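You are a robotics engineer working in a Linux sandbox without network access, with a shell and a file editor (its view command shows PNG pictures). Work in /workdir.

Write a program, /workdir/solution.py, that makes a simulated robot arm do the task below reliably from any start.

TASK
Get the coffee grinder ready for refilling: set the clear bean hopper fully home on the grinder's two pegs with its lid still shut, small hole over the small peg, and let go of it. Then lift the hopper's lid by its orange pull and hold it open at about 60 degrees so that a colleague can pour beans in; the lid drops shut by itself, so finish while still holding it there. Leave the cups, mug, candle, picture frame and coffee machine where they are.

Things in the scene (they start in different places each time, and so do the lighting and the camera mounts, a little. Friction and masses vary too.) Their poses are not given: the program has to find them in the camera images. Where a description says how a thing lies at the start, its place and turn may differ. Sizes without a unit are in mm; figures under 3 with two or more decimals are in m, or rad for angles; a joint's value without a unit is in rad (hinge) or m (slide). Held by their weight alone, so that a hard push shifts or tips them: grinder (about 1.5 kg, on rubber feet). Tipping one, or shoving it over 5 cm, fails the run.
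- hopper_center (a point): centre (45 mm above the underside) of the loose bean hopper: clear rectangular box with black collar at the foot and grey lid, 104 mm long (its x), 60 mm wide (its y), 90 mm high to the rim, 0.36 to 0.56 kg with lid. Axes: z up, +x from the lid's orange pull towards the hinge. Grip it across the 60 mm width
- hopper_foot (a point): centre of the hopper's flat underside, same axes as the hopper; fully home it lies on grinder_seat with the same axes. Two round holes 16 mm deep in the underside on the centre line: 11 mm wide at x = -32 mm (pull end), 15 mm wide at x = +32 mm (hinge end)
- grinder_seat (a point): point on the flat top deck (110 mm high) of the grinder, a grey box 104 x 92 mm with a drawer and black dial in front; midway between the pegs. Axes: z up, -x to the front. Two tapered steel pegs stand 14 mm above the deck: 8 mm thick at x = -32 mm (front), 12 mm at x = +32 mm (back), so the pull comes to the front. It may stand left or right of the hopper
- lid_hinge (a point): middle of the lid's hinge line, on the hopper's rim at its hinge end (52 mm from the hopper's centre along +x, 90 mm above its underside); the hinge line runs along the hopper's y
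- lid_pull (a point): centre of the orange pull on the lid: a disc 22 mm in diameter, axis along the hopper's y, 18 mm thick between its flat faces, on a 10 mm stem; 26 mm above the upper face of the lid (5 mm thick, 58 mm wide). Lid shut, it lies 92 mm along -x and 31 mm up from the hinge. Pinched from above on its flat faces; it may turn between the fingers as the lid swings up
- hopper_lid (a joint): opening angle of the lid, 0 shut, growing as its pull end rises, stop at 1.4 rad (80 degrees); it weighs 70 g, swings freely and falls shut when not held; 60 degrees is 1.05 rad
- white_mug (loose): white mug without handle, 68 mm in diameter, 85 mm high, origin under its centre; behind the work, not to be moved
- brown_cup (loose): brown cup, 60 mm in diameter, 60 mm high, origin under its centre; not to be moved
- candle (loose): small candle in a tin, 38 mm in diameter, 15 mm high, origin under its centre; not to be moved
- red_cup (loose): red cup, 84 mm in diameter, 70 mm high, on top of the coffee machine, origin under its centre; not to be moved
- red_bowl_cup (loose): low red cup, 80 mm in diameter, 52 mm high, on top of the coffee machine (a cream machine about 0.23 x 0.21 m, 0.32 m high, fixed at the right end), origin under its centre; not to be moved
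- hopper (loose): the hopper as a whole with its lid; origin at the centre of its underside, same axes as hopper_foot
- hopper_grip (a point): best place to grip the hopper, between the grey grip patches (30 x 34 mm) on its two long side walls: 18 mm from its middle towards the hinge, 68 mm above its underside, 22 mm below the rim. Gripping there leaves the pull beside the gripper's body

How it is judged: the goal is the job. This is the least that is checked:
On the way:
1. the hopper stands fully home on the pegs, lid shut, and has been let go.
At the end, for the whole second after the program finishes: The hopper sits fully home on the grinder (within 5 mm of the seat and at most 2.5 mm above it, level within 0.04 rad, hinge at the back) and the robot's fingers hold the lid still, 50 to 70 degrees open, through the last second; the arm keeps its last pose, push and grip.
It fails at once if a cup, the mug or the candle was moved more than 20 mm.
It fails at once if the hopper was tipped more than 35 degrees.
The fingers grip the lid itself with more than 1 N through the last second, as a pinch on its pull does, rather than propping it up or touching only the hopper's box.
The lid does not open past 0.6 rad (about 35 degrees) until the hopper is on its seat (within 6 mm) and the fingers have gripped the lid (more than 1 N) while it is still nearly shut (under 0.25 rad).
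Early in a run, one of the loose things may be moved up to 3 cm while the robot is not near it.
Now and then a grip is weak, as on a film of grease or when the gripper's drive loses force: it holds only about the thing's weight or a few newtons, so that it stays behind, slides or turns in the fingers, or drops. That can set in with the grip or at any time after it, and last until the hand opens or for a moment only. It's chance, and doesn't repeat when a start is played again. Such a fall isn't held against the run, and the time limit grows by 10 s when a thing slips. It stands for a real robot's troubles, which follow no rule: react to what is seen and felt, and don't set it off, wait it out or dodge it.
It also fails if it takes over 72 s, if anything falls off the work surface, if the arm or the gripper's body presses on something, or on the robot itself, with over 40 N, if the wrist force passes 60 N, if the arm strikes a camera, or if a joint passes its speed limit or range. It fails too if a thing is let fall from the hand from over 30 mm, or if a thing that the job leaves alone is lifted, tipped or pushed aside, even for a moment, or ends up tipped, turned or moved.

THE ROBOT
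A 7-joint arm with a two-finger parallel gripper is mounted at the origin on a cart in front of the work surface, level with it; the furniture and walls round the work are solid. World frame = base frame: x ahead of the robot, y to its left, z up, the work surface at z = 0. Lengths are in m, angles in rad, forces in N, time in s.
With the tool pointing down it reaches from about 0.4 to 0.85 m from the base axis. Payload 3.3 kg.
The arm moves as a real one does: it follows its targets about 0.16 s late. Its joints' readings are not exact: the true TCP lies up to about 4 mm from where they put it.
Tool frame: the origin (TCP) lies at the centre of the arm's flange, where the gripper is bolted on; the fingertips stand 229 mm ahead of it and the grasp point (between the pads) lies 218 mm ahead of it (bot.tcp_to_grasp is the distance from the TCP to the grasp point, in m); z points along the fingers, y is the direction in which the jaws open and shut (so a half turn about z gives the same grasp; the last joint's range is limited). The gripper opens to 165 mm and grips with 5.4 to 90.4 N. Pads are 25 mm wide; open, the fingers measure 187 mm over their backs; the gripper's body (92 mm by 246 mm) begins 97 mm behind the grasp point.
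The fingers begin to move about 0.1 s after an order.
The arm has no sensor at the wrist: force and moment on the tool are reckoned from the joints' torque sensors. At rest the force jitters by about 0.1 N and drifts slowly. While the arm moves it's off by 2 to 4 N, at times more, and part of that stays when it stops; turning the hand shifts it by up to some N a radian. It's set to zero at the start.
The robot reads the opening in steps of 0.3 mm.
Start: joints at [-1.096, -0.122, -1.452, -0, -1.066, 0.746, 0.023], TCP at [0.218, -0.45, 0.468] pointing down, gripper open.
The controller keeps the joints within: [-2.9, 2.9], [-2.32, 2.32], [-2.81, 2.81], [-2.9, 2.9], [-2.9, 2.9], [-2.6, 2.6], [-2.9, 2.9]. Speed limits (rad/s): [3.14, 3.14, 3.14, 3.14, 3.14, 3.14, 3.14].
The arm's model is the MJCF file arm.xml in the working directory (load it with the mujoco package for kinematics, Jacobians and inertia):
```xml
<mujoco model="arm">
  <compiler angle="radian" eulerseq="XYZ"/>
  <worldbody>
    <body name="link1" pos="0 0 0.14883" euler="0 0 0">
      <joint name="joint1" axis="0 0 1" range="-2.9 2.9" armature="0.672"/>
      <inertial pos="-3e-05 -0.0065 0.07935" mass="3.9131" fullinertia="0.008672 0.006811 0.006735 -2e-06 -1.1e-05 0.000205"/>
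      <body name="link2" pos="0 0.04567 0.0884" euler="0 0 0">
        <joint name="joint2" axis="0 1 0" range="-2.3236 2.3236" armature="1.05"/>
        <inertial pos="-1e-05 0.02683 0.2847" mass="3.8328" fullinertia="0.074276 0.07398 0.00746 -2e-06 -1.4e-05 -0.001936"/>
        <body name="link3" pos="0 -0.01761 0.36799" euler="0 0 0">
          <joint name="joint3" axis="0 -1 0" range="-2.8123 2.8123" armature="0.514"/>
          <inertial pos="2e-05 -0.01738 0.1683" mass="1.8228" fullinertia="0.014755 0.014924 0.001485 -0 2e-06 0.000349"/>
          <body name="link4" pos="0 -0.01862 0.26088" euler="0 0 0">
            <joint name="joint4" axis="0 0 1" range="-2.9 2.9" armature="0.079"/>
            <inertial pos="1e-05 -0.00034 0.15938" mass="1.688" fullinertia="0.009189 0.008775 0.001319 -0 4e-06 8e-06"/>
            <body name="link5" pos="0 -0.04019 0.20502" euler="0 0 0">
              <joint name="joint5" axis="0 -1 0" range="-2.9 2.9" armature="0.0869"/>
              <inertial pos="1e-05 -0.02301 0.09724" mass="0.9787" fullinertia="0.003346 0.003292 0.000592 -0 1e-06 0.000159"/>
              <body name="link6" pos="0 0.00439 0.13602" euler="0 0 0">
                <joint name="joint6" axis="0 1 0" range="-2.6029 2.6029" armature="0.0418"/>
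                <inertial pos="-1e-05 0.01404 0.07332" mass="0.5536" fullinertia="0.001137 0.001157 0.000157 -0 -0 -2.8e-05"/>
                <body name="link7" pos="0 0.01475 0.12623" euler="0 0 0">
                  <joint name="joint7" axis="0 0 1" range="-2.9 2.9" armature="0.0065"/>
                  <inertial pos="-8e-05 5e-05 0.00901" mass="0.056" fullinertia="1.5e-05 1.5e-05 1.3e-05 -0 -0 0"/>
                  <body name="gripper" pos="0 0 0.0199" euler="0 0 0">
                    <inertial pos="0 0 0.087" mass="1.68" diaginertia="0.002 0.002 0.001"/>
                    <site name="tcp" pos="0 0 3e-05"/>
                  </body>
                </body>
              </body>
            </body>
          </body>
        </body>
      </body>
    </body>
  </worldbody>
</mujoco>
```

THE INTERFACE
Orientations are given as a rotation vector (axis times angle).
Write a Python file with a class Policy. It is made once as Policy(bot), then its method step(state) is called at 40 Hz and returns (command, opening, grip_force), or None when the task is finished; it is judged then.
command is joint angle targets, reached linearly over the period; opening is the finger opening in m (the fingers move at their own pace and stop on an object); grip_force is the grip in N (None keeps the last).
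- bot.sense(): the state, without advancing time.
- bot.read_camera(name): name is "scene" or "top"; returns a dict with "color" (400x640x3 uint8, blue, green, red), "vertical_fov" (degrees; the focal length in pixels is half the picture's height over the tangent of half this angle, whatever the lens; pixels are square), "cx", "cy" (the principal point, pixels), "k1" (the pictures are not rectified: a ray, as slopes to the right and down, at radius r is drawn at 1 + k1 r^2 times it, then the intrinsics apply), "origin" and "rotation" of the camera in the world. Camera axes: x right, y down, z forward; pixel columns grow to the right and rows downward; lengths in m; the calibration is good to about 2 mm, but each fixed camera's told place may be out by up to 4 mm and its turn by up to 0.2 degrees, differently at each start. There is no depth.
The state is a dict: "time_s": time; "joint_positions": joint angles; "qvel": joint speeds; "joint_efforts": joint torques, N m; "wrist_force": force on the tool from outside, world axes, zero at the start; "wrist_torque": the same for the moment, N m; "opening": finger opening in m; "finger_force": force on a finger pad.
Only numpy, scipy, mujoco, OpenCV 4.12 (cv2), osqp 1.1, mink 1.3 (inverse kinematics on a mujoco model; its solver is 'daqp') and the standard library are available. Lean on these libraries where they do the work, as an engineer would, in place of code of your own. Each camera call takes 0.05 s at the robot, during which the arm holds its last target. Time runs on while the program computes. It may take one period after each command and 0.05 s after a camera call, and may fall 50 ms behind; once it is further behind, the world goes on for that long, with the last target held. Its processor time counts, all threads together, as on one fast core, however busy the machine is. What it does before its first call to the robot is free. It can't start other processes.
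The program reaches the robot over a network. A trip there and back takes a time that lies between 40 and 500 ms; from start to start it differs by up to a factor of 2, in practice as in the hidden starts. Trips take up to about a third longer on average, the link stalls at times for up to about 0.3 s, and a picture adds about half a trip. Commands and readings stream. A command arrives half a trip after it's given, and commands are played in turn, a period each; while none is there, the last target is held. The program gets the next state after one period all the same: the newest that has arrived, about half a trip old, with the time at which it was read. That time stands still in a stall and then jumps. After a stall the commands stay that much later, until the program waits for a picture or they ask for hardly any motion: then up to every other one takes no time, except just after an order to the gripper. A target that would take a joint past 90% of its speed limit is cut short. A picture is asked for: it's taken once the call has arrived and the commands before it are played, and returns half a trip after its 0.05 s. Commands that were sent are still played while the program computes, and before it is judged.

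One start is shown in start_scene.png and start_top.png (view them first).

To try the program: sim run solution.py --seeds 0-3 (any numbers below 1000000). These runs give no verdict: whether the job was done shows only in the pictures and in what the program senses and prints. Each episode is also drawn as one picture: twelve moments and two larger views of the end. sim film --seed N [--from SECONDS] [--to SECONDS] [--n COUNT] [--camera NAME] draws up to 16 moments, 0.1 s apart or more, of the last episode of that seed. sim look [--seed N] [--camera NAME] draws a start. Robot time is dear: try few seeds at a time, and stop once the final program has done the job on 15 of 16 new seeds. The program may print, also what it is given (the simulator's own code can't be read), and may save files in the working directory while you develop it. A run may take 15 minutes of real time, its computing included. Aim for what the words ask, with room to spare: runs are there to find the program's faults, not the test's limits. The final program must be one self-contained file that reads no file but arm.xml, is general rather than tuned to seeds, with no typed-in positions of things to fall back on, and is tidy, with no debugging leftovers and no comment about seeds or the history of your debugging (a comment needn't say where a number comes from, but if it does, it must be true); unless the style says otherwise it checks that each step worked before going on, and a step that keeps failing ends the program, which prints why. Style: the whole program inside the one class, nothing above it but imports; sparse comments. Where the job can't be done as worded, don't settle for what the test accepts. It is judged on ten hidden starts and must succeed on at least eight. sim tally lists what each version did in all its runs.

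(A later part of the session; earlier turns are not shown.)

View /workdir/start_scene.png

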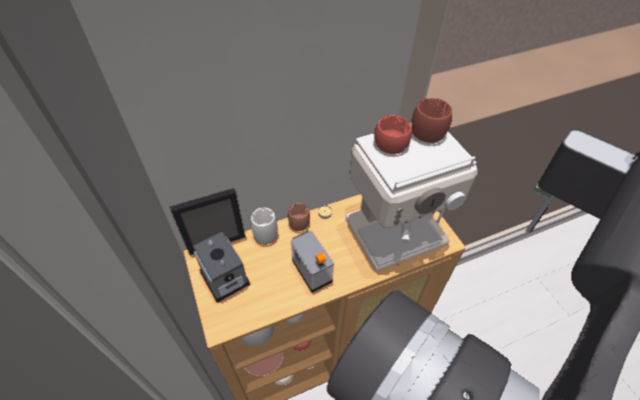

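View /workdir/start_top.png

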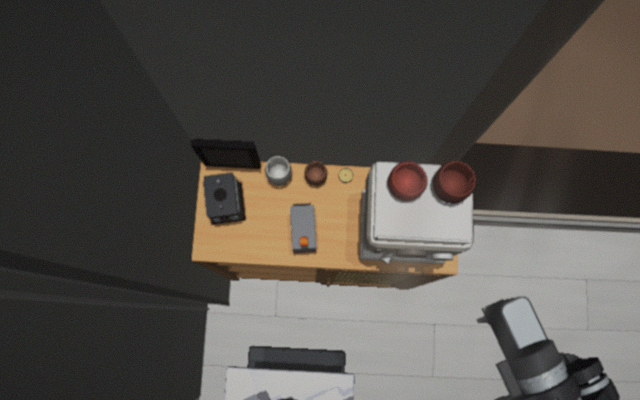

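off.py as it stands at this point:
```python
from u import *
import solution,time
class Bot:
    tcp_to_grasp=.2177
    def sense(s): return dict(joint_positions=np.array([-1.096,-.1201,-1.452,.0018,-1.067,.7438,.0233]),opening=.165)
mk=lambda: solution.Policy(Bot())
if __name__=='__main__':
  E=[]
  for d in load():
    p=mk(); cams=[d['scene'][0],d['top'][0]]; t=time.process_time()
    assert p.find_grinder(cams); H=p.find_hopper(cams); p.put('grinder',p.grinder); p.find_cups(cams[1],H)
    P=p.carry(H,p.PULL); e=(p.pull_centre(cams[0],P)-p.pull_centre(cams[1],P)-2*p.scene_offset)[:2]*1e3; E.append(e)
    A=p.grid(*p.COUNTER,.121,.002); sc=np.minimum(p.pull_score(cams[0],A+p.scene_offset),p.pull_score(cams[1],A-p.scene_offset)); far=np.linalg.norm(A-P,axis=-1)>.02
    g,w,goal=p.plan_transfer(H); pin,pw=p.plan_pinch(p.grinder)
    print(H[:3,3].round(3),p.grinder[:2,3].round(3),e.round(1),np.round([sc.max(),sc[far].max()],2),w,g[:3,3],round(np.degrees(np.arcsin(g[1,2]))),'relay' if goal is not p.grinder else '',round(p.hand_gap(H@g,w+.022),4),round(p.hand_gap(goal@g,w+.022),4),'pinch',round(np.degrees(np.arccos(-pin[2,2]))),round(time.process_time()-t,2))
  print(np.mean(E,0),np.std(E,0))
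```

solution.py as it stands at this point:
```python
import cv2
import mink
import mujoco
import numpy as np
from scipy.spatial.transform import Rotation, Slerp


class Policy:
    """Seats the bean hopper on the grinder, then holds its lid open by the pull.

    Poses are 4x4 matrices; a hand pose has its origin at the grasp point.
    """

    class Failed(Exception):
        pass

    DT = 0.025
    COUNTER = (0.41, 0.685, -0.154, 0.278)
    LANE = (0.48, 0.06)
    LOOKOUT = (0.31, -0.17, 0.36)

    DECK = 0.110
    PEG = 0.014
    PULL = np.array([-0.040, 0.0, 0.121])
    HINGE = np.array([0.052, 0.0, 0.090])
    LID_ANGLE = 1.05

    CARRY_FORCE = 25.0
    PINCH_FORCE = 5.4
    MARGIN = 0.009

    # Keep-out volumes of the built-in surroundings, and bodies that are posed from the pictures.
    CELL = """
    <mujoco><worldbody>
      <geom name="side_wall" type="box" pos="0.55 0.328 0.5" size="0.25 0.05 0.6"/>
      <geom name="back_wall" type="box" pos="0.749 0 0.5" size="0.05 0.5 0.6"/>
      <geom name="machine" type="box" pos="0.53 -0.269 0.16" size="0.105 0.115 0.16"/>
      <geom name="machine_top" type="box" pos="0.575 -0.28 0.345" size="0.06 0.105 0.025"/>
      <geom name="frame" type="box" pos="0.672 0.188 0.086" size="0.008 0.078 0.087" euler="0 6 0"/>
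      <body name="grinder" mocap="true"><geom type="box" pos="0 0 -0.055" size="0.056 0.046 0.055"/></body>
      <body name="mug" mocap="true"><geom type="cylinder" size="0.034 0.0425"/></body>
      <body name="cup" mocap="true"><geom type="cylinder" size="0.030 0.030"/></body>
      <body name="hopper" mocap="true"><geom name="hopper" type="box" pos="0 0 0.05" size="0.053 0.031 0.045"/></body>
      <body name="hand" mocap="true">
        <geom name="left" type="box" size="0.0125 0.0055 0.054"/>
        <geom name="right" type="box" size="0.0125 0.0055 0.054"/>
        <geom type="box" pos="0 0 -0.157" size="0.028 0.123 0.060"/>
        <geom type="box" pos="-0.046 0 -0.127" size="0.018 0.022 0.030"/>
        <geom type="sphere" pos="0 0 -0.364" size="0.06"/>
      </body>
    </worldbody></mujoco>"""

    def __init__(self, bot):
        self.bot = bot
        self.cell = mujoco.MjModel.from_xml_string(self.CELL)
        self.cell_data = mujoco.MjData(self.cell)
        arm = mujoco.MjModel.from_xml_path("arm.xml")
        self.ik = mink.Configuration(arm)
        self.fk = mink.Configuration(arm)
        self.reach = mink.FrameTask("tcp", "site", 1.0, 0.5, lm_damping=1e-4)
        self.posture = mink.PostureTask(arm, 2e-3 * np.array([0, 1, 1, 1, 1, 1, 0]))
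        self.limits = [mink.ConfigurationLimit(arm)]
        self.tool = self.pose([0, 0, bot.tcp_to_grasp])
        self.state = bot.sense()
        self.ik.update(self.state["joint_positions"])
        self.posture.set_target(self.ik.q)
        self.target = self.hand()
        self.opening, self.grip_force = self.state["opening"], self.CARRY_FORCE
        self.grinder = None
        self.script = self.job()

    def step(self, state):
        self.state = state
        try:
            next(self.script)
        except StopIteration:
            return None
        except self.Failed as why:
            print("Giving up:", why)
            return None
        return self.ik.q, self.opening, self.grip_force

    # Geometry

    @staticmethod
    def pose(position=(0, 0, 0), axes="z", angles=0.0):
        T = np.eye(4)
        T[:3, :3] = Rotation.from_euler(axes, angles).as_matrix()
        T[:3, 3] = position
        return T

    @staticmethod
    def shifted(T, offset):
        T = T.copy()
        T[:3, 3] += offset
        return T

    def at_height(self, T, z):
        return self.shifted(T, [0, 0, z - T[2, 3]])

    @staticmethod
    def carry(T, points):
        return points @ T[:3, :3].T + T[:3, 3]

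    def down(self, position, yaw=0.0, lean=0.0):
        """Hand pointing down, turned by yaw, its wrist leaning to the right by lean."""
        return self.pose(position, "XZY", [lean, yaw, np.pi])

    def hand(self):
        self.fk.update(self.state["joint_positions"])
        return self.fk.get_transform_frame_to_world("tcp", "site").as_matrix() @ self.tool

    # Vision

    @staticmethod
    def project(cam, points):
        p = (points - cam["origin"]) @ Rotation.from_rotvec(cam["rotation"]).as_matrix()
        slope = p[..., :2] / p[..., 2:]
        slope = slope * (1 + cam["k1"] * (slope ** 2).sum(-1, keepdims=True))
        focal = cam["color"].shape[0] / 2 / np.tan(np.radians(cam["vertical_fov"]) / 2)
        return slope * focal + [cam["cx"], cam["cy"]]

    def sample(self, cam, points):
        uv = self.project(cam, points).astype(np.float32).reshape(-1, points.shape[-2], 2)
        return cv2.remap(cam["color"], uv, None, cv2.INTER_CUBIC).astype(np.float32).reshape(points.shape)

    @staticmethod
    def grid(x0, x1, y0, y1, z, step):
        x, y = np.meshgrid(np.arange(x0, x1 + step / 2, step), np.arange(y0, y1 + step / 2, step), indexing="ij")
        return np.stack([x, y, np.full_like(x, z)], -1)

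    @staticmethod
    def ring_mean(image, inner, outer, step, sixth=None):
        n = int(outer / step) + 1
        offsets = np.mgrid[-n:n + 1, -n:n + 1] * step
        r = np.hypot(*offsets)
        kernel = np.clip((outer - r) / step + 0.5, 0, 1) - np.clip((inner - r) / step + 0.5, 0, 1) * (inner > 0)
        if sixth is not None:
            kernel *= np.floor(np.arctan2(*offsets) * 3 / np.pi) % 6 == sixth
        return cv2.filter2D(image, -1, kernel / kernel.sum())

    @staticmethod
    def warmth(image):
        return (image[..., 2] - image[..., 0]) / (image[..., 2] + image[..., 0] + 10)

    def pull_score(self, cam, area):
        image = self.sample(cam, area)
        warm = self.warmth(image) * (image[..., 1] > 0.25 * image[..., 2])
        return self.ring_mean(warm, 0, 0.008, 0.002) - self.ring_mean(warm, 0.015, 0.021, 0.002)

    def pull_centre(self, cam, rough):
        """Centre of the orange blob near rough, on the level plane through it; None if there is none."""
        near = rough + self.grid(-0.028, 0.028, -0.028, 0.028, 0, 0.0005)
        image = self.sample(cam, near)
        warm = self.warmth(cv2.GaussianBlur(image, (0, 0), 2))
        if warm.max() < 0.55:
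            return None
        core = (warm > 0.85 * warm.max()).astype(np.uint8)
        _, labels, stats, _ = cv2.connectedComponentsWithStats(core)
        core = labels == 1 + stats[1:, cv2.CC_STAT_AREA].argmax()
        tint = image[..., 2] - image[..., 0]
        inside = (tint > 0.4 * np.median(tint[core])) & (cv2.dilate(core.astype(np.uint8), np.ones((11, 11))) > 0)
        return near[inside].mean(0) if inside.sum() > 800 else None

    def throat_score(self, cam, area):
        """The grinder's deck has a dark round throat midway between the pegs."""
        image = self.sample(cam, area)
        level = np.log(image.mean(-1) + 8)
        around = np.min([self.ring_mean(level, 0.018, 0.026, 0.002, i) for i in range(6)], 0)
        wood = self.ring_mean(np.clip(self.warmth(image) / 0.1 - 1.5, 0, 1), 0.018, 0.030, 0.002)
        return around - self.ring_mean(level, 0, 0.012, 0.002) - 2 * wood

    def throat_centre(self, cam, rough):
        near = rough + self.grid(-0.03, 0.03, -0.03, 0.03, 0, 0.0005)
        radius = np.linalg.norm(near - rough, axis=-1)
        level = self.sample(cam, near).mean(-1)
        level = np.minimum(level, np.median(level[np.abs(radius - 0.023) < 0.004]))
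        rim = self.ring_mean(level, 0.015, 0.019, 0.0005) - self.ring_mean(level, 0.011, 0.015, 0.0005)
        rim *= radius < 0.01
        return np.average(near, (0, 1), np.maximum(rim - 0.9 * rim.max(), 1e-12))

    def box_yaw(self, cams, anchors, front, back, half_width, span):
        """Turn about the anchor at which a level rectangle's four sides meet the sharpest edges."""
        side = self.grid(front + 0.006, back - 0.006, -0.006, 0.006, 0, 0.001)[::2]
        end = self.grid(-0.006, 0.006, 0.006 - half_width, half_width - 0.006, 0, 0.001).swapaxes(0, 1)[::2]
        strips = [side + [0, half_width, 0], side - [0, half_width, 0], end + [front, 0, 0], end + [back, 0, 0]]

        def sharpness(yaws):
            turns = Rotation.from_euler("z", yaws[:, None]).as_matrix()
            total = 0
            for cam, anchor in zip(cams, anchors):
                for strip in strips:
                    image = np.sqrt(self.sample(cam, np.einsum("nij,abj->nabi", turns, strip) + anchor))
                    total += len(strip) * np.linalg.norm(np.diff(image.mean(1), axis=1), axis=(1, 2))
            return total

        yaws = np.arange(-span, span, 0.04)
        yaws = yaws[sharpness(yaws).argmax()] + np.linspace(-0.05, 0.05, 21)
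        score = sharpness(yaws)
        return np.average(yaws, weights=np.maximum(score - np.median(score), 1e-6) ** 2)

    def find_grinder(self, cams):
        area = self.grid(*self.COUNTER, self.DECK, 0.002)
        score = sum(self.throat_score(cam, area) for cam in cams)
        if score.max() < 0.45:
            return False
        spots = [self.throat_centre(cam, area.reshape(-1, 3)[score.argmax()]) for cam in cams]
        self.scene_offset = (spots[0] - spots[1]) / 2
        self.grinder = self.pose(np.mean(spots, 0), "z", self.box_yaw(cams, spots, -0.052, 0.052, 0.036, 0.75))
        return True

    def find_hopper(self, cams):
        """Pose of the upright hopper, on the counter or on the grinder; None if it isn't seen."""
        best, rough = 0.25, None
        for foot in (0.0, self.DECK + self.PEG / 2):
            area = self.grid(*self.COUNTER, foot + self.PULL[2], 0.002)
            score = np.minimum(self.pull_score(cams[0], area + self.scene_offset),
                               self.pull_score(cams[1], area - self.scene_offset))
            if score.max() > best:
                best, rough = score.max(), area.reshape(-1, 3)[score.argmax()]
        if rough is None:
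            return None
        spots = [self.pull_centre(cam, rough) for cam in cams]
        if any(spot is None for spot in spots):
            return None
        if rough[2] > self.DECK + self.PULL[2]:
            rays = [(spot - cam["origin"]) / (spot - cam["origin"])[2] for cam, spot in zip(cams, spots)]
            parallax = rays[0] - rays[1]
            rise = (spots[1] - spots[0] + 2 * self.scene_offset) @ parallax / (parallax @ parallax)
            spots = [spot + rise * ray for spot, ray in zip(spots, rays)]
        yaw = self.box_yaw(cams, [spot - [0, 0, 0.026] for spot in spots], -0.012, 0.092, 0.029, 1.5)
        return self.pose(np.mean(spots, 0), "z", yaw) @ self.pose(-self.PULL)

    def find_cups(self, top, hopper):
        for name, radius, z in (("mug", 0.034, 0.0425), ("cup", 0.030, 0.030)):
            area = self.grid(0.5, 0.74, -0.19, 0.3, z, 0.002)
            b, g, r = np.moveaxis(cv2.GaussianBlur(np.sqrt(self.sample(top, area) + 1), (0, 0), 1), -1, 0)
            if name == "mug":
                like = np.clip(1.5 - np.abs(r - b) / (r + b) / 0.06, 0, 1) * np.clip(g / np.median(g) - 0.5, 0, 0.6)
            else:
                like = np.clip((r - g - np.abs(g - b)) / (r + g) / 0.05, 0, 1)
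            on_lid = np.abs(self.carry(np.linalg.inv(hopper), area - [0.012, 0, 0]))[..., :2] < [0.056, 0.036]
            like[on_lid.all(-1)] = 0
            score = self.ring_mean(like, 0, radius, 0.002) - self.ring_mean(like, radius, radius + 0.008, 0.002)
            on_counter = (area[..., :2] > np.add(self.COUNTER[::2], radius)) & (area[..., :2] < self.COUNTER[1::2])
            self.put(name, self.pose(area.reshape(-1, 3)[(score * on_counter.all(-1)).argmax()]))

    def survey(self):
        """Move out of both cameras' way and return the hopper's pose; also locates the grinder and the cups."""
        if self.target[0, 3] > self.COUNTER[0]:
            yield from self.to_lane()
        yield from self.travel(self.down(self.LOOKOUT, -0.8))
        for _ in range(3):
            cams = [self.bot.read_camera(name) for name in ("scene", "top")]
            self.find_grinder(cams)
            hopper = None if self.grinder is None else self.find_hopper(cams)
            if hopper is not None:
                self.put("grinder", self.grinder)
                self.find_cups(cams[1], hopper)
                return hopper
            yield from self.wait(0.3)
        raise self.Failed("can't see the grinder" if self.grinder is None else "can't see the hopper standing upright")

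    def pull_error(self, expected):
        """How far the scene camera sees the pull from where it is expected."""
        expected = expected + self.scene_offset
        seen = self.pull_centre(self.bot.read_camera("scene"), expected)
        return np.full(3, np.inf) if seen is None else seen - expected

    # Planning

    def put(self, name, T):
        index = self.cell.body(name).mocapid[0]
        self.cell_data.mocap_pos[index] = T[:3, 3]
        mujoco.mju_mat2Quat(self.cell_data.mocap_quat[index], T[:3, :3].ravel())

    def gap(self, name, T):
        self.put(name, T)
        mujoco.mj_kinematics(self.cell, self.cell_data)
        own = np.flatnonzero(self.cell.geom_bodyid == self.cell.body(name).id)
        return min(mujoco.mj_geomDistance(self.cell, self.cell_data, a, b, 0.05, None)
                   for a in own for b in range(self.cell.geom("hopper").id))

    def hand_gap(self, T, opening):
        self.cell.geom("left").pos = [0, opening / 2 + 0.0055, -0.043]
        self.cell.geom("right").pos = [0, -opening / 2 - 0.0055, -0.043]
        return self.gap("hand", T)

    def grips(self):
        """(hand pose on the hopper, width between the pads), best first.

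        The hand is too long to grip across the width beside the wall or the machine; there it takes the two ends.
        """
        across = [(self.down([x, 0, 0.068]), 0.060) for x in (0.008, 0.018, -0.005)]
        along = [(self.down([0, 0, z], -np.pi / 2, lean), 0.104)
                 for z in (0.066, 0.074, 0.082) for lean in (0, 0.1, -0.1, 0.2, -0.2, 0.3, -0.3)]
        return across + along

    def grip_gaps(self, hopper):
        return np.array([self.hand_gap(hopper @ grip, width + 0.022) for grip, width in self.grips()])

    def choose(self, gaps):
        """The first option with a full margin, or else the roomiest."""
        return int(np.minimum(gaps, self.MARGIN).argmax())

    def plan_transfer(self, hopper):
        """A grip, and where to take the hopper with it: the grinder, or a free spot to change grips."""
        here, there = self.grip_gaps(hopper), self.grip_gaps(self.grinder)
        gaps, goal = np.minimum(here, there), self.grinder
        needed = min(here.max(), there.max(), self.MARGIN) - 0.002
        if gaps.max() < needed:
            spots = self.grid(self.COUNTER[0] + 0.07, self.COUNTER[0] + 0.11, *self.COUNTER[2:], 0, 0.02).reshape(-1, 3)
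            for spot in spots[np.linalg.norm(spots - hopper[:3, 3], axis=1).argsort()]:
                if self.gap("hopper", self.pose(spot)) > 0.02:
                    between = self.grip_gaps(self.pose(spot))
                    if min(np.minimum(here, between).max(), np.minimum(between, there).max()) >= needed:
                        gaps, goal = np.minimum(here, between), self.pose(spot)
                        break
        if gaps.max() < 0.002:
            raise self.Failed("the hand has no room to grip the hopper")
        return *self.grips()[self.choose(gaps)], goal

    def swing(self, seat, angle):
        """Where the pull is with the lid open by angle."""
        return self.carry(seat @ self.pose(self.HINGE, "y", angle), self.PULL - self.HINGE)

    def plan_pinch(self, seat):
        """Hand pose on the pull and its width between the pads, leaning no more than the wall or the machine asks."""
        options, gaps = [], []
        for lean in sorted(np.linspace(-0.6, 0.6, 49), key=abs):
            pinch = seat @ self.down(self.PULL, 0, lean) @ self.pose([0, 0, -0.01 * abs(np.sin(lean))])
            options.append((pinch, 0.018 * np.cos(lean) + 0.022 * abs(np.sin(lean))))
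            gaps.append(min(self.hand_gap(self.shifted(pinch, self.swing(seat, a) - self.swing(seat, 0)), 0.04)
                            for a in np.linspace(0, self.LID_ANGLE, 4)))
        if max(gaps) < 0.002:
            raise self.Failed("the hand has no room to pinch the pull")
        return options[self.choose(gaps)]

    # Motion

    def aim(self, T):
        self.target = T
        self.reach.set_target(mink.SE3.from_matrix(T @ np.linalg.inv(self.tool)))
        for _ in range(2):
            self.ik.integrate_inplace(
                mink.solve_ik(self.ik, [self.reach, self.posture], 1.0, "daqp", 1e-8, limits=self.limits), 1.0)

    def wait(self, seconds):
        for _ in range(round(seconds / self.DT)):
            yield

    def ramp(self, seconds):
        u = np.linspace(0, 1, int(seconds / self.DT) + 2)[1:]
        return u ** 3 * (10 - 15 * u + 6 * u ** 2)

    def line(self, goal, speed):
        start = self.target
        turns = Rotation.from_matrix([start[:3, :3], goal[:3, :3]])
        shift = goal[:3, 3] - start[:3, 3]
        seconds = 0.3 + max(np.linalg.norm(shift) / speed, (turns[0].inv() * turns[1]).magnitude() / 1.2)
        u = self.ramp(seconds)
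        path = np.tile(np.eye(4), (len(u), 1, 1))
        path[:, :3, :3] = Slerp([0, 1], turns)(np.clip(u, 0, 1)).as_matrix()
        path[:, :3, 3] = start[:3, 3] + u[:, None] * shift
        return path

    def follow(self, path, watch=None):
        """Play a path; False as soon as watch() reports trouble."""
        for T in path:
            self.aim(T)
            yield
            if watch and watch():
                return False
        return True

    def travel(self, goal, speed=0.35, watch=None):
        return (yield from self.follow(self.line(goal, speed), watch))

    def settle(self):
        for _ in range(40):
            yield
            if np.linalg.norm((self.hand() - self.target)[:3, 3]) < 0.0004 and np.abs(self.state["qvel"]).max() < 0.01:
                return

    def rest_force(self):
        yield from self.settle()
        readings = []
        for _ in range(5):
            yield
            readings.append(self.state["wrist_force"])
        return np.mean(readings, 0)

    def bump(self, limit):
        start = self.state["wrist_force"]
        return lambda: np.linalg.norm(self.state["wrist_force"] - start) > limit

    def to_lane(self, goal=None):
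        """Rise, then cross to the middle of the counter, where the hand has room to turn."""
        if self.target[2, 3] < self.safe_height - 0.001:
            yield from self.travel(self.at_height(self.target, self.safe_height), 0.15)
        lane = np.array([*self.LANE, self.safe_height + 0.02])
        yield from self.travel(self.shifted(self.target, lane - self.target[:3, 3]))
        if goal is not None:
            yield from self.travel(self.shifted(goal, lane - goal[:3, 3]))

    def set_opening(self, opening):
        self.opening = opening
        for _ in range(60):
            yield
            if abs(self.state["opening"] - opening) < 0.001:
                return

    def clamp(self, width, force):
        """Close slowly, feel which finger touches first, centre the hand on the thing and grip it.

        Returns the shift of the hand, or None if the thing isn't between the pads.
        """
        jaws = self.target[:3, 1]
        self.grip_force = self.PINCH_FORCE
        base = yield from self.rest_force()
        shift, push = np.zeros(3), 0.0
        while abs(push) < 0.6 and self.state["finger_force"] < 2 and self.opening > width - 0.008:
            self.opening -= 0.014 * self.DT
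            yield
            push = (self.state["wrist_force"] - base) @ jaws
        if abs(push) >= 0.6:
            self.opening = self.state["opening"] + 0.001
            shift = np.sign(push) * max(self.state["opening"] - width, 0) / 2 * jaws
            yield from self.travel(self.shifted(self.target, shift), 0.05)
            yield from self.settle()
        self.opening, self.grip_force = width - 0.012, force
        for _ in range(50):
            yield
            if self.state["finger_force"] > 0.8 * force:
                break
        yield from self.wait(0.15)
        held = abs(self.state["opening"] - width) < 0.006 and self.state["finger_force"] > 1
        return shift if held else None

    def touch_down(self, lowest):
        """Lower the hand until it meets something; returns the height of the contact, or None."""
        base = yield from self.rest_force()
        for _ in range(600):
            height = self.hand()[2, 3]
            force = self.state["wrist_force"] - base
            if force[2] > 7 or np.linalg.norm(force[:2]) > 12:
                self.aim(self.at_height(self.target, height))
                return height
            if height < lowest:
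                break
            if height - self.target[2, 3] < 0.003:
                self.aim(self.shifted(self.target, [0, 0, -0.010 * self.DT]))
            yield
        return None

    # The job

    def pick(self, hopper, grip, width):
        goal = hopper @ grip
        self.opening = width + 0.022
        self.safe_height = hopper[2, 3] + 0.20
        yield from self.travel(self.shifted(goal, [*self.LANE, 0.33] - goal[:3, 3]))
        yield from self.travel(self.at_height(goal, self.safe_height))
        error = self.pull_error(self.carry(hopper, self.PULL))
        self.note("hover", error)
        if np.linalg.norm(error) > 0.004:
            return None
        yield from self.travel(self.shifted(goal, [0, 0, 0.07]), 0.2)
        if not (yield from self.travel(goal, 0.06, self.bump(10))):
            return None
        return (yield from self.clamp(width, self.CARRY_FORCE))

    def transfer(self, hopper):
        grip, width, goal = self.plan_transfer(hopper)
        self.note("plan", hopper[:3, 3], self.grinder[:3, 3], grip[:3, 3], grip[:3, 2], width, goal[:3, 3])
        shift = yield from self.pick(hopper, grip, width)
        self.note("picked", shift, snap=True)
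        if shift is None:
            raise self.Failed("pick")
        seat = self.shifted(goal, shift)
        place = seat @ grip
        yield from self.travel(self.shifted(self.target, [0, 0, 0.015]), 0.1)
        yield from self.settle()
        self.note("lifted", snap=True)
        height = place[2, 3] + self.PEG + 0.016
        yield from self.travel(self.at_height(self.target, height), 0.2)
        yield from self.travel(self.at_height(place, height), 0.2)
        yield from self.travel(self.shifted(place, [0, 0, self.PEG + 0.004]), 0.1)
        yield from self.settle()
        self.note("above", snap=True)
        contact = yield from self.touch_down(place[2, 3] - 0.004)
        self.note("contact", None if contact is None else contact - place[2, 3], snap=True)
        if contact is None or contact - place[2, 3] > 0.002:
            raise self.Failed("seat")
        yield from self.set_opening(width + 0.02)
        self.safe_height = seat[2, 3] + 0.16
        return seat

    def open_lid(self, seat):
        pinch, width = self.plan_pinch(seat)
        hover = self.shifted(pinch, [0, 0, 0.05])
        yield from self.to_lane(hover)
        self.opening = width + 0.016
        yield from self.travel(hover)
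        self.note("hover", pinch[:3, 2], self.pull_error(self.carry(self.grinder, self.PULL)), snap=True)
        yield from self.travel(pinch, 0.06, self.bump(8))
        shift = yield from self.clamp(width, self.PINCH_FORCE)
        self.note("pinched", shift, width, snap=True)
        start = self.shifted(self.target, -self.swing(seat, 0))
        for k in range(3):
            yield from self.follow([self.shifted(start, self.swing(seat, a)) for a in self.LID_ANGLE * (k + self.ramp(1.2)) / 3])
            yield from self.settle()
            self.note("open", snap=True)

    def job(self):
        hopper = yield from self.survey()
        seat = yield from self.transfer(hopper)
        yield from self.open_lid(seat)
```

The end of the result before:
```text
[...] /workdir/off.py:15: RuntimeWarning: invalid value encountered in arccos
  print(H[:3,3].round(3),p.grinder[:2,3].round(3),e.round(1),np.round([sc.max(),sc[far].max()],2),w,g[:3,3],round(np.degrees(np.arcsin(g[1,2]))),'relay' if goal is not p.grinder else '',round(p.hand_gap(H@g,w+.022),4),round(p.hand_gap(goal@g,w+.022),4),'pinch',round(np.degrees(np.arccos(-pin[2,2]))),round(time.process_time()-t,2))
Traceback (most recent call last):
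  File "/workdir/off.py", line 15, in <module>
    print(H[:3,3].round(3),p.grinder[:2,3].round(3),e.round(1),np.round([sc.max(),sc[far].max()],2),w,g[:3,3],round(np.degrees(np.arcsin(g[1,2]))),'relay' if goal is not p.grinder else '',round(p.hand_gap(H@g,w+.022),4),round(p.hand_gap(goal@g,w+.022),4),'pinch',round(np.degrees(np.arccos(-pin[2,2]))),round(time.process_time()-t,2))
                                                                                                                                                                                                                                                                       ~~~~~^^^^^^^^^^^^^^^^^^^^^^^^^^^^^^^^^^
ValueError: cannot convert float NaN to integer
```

```bash
cd /workdir; sed -i 's/name="left" type="box" size/name="left" type="box" pos="0 0.088 -0.043" size/; s/name="right" type="box" size/name="right" type="box" pos="0 -0.088 -0.043" size/' solution.py; sed -i 's/np.arccos(-pin\[2,2\])/np.arccos(min(1,-pin[2,2]))/' off.py; python off.py
cat > v.py <<'E'
from off import *
res={}; ims=[]
for d in load():
    p=mk(); cams=[d['scene'][0],d['top'][0]]; p.find_grinder(cams); H=p.find_hopper(cams); P=p.carry(H,p.PULL)
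    out={}; row=[]
    for c,sg in zip(cams,(1,-1)):
        near=P+sg*p.scene_offset+p.grid(-.022,.022,-.022,.022,0,.0005); im=p.sample(c,near); row.append(im[::-1,::-1].astype(np.uint8))
        warm=p.warmth(cv2.GaussianBlur(im,(0,0),1.5)); core=(warm>.8*warm.max()).astype(np.uint8); dil=cv2.dilate(core,np.ones((13,13)))>0
        tint=im[...,2]-im[...,0]
        for t in (.4,.5,.6,.7): out.setdefault(('w',t),[]).append(near[dil&(warm>t*warm.max())].mean(0)-P-sg*p.scene_offset)
        for t in (.2,.3,.4): out.setdefault(('t',t),[]).append(near[dil&(tint>t*np.median(tint[core>0]))].mean(0)-P-sg*p.scene_offset)
        for t in (.35,.45): out.setdefault(('tw',t),[]).append(near[dil&((tint>t*np.median(tint[core>0]))|(warm>1.6*t*warm.max()))].mean(0)-P-sg*p.scene_offset)
    ims.append(np.hstack(row))
    for k,v in out.items(): res.setdefault(k,[]).append(np.r_[(v[0]-v[1])[:2],v[0][:2],v[1][:2]]*1e3)
for k,v in res.items(): print(k,np.mean(v,0).round(2),np.std(v,0).round(2))
ims.append(ims[0])
cv2.imwrite('a.png',cv2.resize(np.vstack([np.hstack(ims[i:i+4]) for i in range(0,28,4)]),None,fx=2,fy=2))
E
python v.py
```

View /workdir/a.png

```text
[0.56  0.191 0.   ] [0.483 0.036] [ 0.1 -0.6] [0.72 0.13] 0.104 [0.    0.    0.082] 0  0.0056 0.05 pinch 0 0.16
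[ 0.513 -0.064  0.   ] [0.516 0.131] [-0.1  0.6] [0.69 0.12] 0.104 [0.    0.    0.066] 0  0.0225 0.05 pinch 1 0.16
[0.504 0.026 0.   ] [0.518 0.16 ] [ 1.5 -0.7] [0.71 0.12] 0.104 [0.    0.    0.066] 0  0.0443 0.05 pinch 14 0.16
[0.554 0.173 0.   ] [ 0.492 -0.037] [-0.7  1. ] [0.66 0.1 ] 0.104 [0.    0.    0.082] 0  0.0056 0.05 pinch 1 0.16
[ 0.514 -0.021  0.   ] [0.515 0.142] [-0.2 -0.8] [0.6  0.11] 0.104 [0.    0.    0.066] 0  0.0406 0.05 pinch 0 0.16
[ 0.534 -0.026  0.   ] [0.532 0.128] [ 2.1 -1.3] [0.67 0.13] 0.104 [0.    0.    0.066] 0  0.0097 0.0409 pinch 0 0.16
[0.484 0.161 0.   ] [0.501 0.043] [ 1.7 -0.6] [0.71 0.13] 0.104 [0.    0.    0.066] 0  0.05 0.05 pinch 0 0.17
[ 0.523 -0.031  0.   ] [0.484 0.109] [ 0.1 -0.1] [0.74 0.13] 0.104 [0.    0.    0.066] 6  0.0172 0.05 pinch 0 0.17
[0.563 0.147 0.   ] [ 0.507 -0.05 ] [3.6 1.2] [0.63 0.12] 0.06 [-0.005  0.     0.068] 0 relay 0.0074 0.009 pinch 6 0.17
[ 0.513 -0.064  0.   ] [0.535 0.169] [ 0.5 -2.4] [0.62 0.11] 0.104 [0.    0.    0.066] 0  0.0234 0.0382 pinch 20 0.17
[ 0.522 -0.033  0.   ] [0.543 0.177] [ 0.9 -0.7] [0.64 0.1 ] 0.104 [0.    0.    0.066] 6  0.0214 0.0275 pinch 24 0.17
[0.491 0.115 0.   ] [ 0.498 -0.07 ] [ 1.1 -1. ] [0.66 0.11] 0.104 [0.    0.    0.066] 0  0.05 0.017 pinch 10 0.17
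[0.545 0.201 0.   ] [0.49  0.034] [0.3 0.1] [0.67 0.15] 0.104 [0.    0.    0.082] 17  0.0097 0.05 pinch 0 0.17
[0.511 0.154 0.   ] [ 0.518 -0.   ] [-0.1  0.1] [0.69 0.12] 0.104 [0.    0.    0.066] 0  0.0357 0.05 pinch 0 0.17
[ 0.504 -0.002  0.   ] [0.523 0.137] [-0.4 -0.1] [0.56 0.09] 0.06 [0.008 0.    0.068] 0  0.0258 0.0166 pinch 6 0.17
[0.484 0.157 0.   ] [0.533 0.   ] [ 0.8 -0.2] [0.71 0.16] 0.104 [0.    0.    0.066] 0  0.05 0.0398 pinch 0 0.17
[0.519 0.136 0.   ] [ 0.515 -0.048] [0.2 0.1] [0.61 0.11] 0.104 [0.    0.    0.066] 0  0.0298 0.0386 pinch 3 0.17
[ 0.495 -0.041  0.   ] [0.555 0.151] [ 0.3 -1.4] [0.56 0.11] 0.104 [0.    0.    0.066] 6  0.0306 0.0204 pinch 9 0.17
[0.483 0.172 0.   ] [0.517 0.016] [ 1.3 -1. ] [0.7  0.12] 0.104 [0.    0.    0.066] 0  0.0465 0.05 pinch 0 0.17
Traceback (most recent call last):
ValueError: not enough values to unpack (expected 2, got 0)

During handling of the above exception, another exception occurred:

Traceback (most recent call last):
  File "/workdir/off.py", line 11, in <module>
    assert p.find_grinder(cams); H=p.find_hopper(cams); p.put('grinder',p.grinder); p.find_cups(cams[1],H)
                                                                                    ~~~~~~~~~~~^^^^^^^^^^^
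  File "/workdir/solution.py", line 242, in find_cups
    on_lid = np.abs(self.carry(np.linalg.inv(hopper), area - [0.012, 0, 0]))[..., :2] < [0.056, 0.036]
                               ~~~~~~~~~~~~~^^^^^^^^
numpy.linalg.LinAlgError: 0-dimensional array given. Array must be at least two-dimensional
Traceback (most recent call last):
  File "/workdir/v.py", line 4, in <module>
    p=mk(); cams=[d['scene'][0],d['top'][0]]; p.find_grinder(cams); H=p.find_hopper(cams); P=p.carry(H,p.PULL)
                                                                                             ~~~~~~~^^^^^^^^^^
  File "/workdir/solution.py", line 103, in carry
    return points @ T[:3, :3].T + T[:3, 3]
                    ~^^^^^^^^
TypeError: 'NoneType' object is not subscriptable
```

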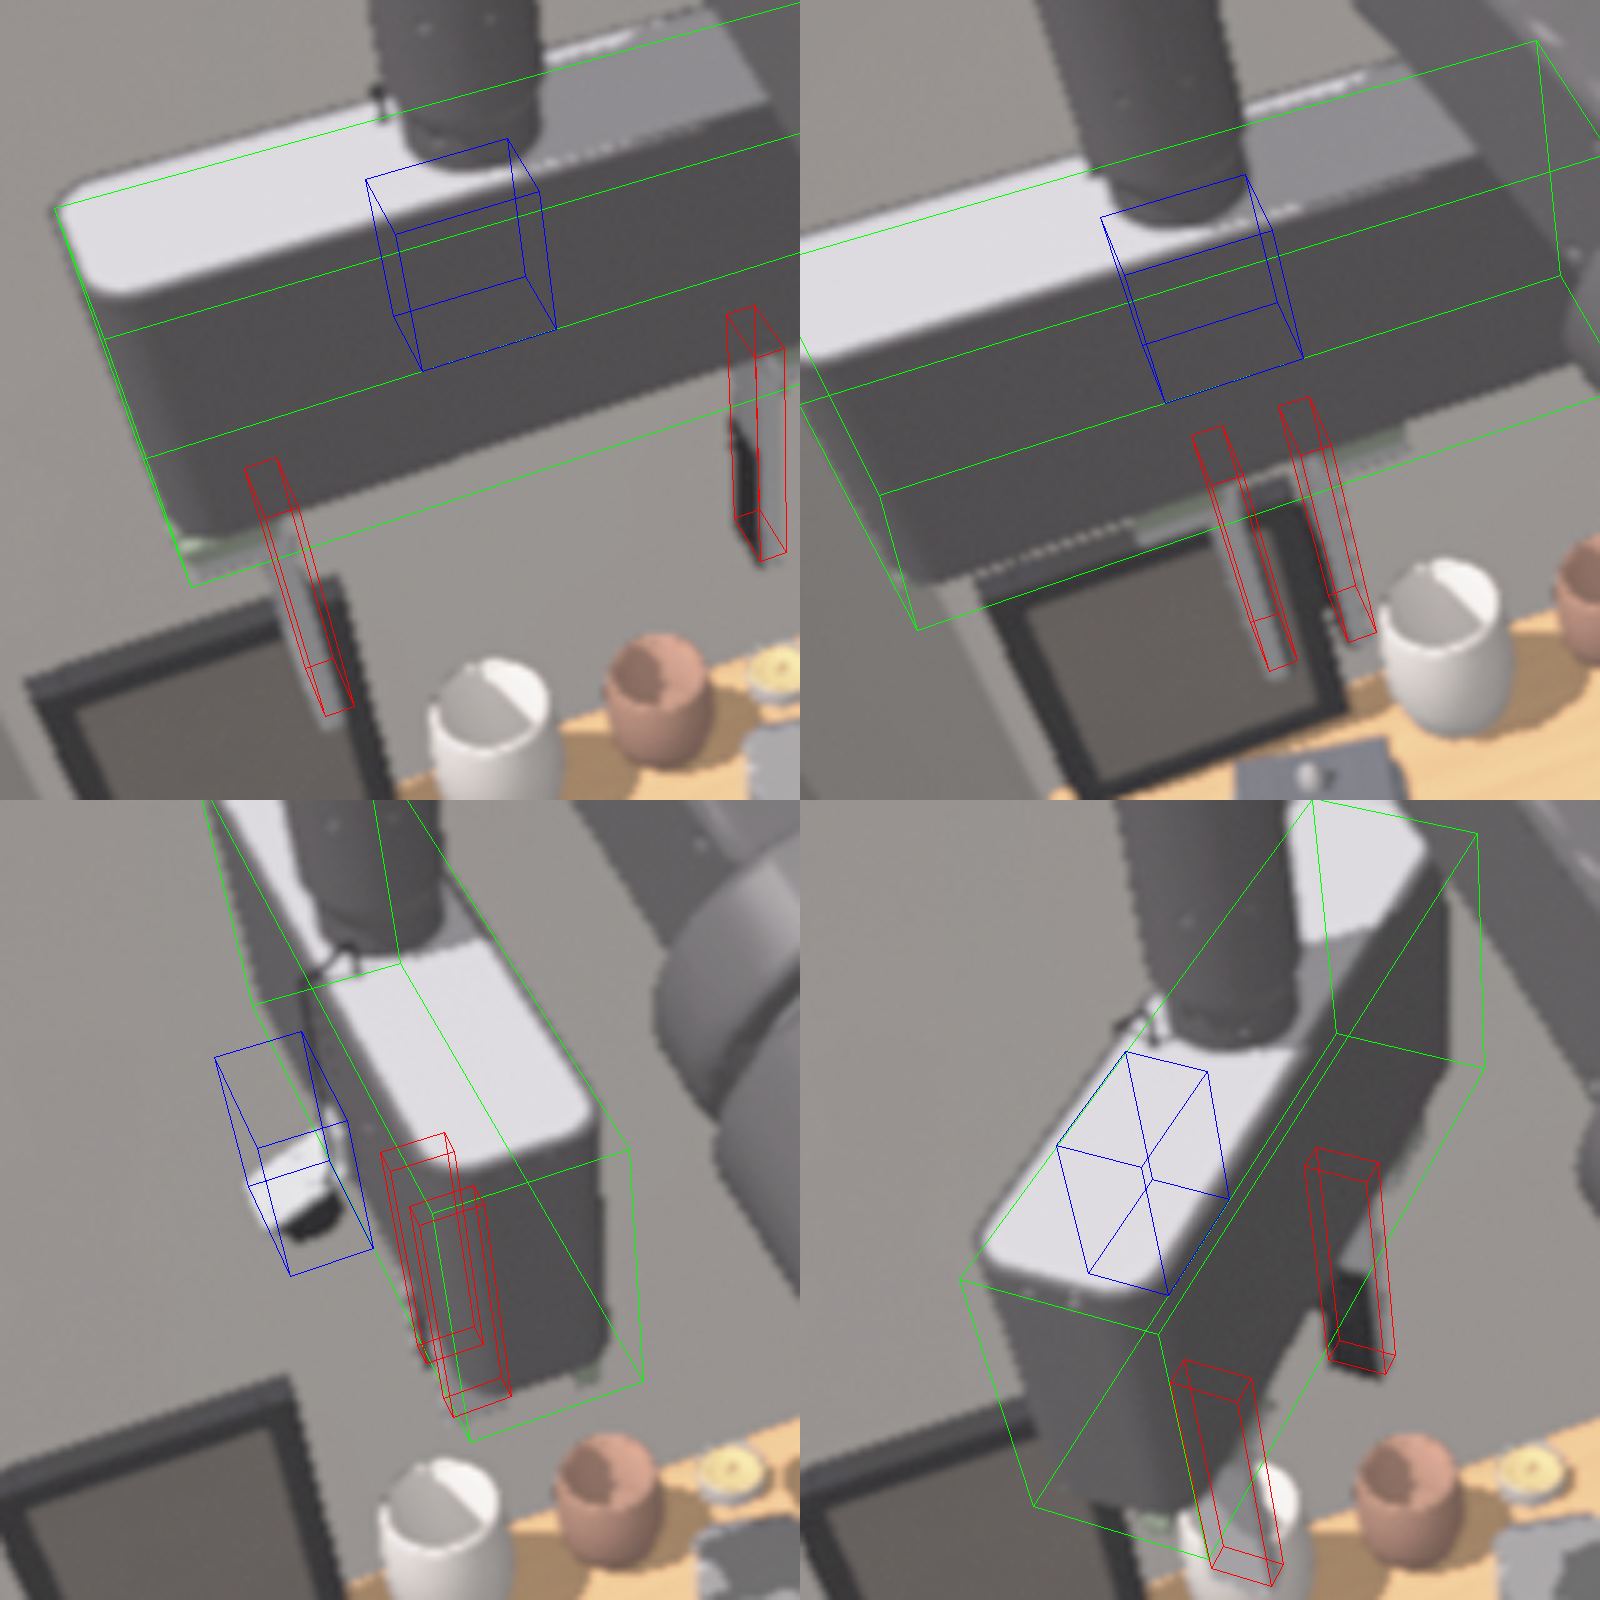

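```bash
cd /workdir; cat > v.py <<'E'
from off import *
res={}; ims=[]
for d in load():
    p=mk(); cams=[d['scene'][0],d['top'][0]]; p.find_grinder(cams)
    A=p.grid(*p.COUNTER,.121,.002); sc=np.minimum(p.pull_score(cams[0],A+p.scene_offset),p.pull_score(cams[1],A-p.scene_offset)); P=A.reshape(-1,3)[sc.argmax()]
    out={}; row=[]
    for c,sg in zip(cams,(1,-1)):
        Q=P+sg*p.scene_offset
        near=Q+p.grid(-.022,.022,-.022,.022,0,.0005); im=p.sample(c,near); row.append(im[::-1,::-1].astype(np.uint8))
        r=np.linalg.norm(near-Q,axis=-1)
        warm=p.warmth(cv2.GaussianBlur(im,(0,0),1.5)); wm=np.median(warm[r<.006]); core=((warm>.85*wm)&(r<.016)).astype(np.uint8); dil=cv2.dilate(core,np.ones((13,13)))>0
        tint=im[...,2]-im[...,0]
        for t in (.4,.5,.6,.7): out.setdefault(('w',t),[]).append(near[dil&(warm>t*wm)].mean(0)-Q)
        for t in (.2,.3,.4): out.setdefault(('t',t),[]).append(near[dil&(tint>t*np.median(tint[core>0]))].mean(0)-Q)
        for t in (.35,.45): out.setdefault(('tw',t),[]).append(near[dil&((tint>t*np.median(tint[core>0]))|(warm>1.6*t*wm))].mean(0)-Q)
    ims.append(np.hstack(row))
    ref=np.mean([v for v in out.values()],(0,1))
    for k,v in out.items(): res.setdefault(k,[]).append(np.r_[(v[0]-v[1])[:2],(v[0]-ref)[:2],(v[1]-ref)[:2]]*1e3)
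for k,v in res.items(): print(k,np.mean(v,0).round(2),np.std(v,0).round(2),np.abs(v).max(0)[:2].round(1))
ims.append(ims[0])
cv2.imwrite('a.png',cv2.resize(np.vstack([np.hstack(ims[i:i+4]) for i in range(0,28,4)]),None,fx=2,fy=2))
E
python v.py
```

View /workdir/a.png

```text
('w', 0.4) [ 0.03 -0.38 -0.15 -0.19 -0.18  0.2 ] [0.77 0.83 0.45 0.41 0.36 0.43] [2.  2.5]
('w', 0.5) [-0.08 -0.29 -0.29 -0.14 -0.2   0.16] [0.73 0.81 0.4  0.38 0.36 0.45] [1.7 2.3]
('w', 0.6) [-0.15 -0.21 -0.38 -0.1  -0.24  0.11] [0.69 0.79 0.38 0.34 0.36 0.47] [1.6 2.1]
('w', 0.7) [-0.12 -0.15 -0.4  -0.1  -0.28  0.05] [0.69 0.79 0.39 0.35 0.36 0.49] [1.6 1.9]
('t', 0.2) [ 0.18 -0.47  0.09 -0.28 -0.1   0.19] [0.7  0.78 0.43 0.38 0.31 0.41] [1.8 2.5]
('t', 0.3) [ 0.27 -0.71  0.35 -0.35  0.08  0.36] [0.67 0.73 0.34 0.4  0.36 0.35] [1.7 2.2]
('t', 0.4) [ 0.4  -0.85  0.53 -0.42  0.13  0.43] [0.64 0.73 0.31 0.43 0.4  0.34] [1.7 2.1]
('tw', 0.35) [ 0.25 -0.73  0.33 -0.35  0.08  0.38] [0.69 0.76 0.34 0.43 0.38 0.35] [1.7 2.1]
('tw', 0.45) [ 0.38 -0.87  0.51 -0.42  0.13  0.44] [0.67 0.74 0.31 0.45 0.41 0.33] [1.8 2.1]
```

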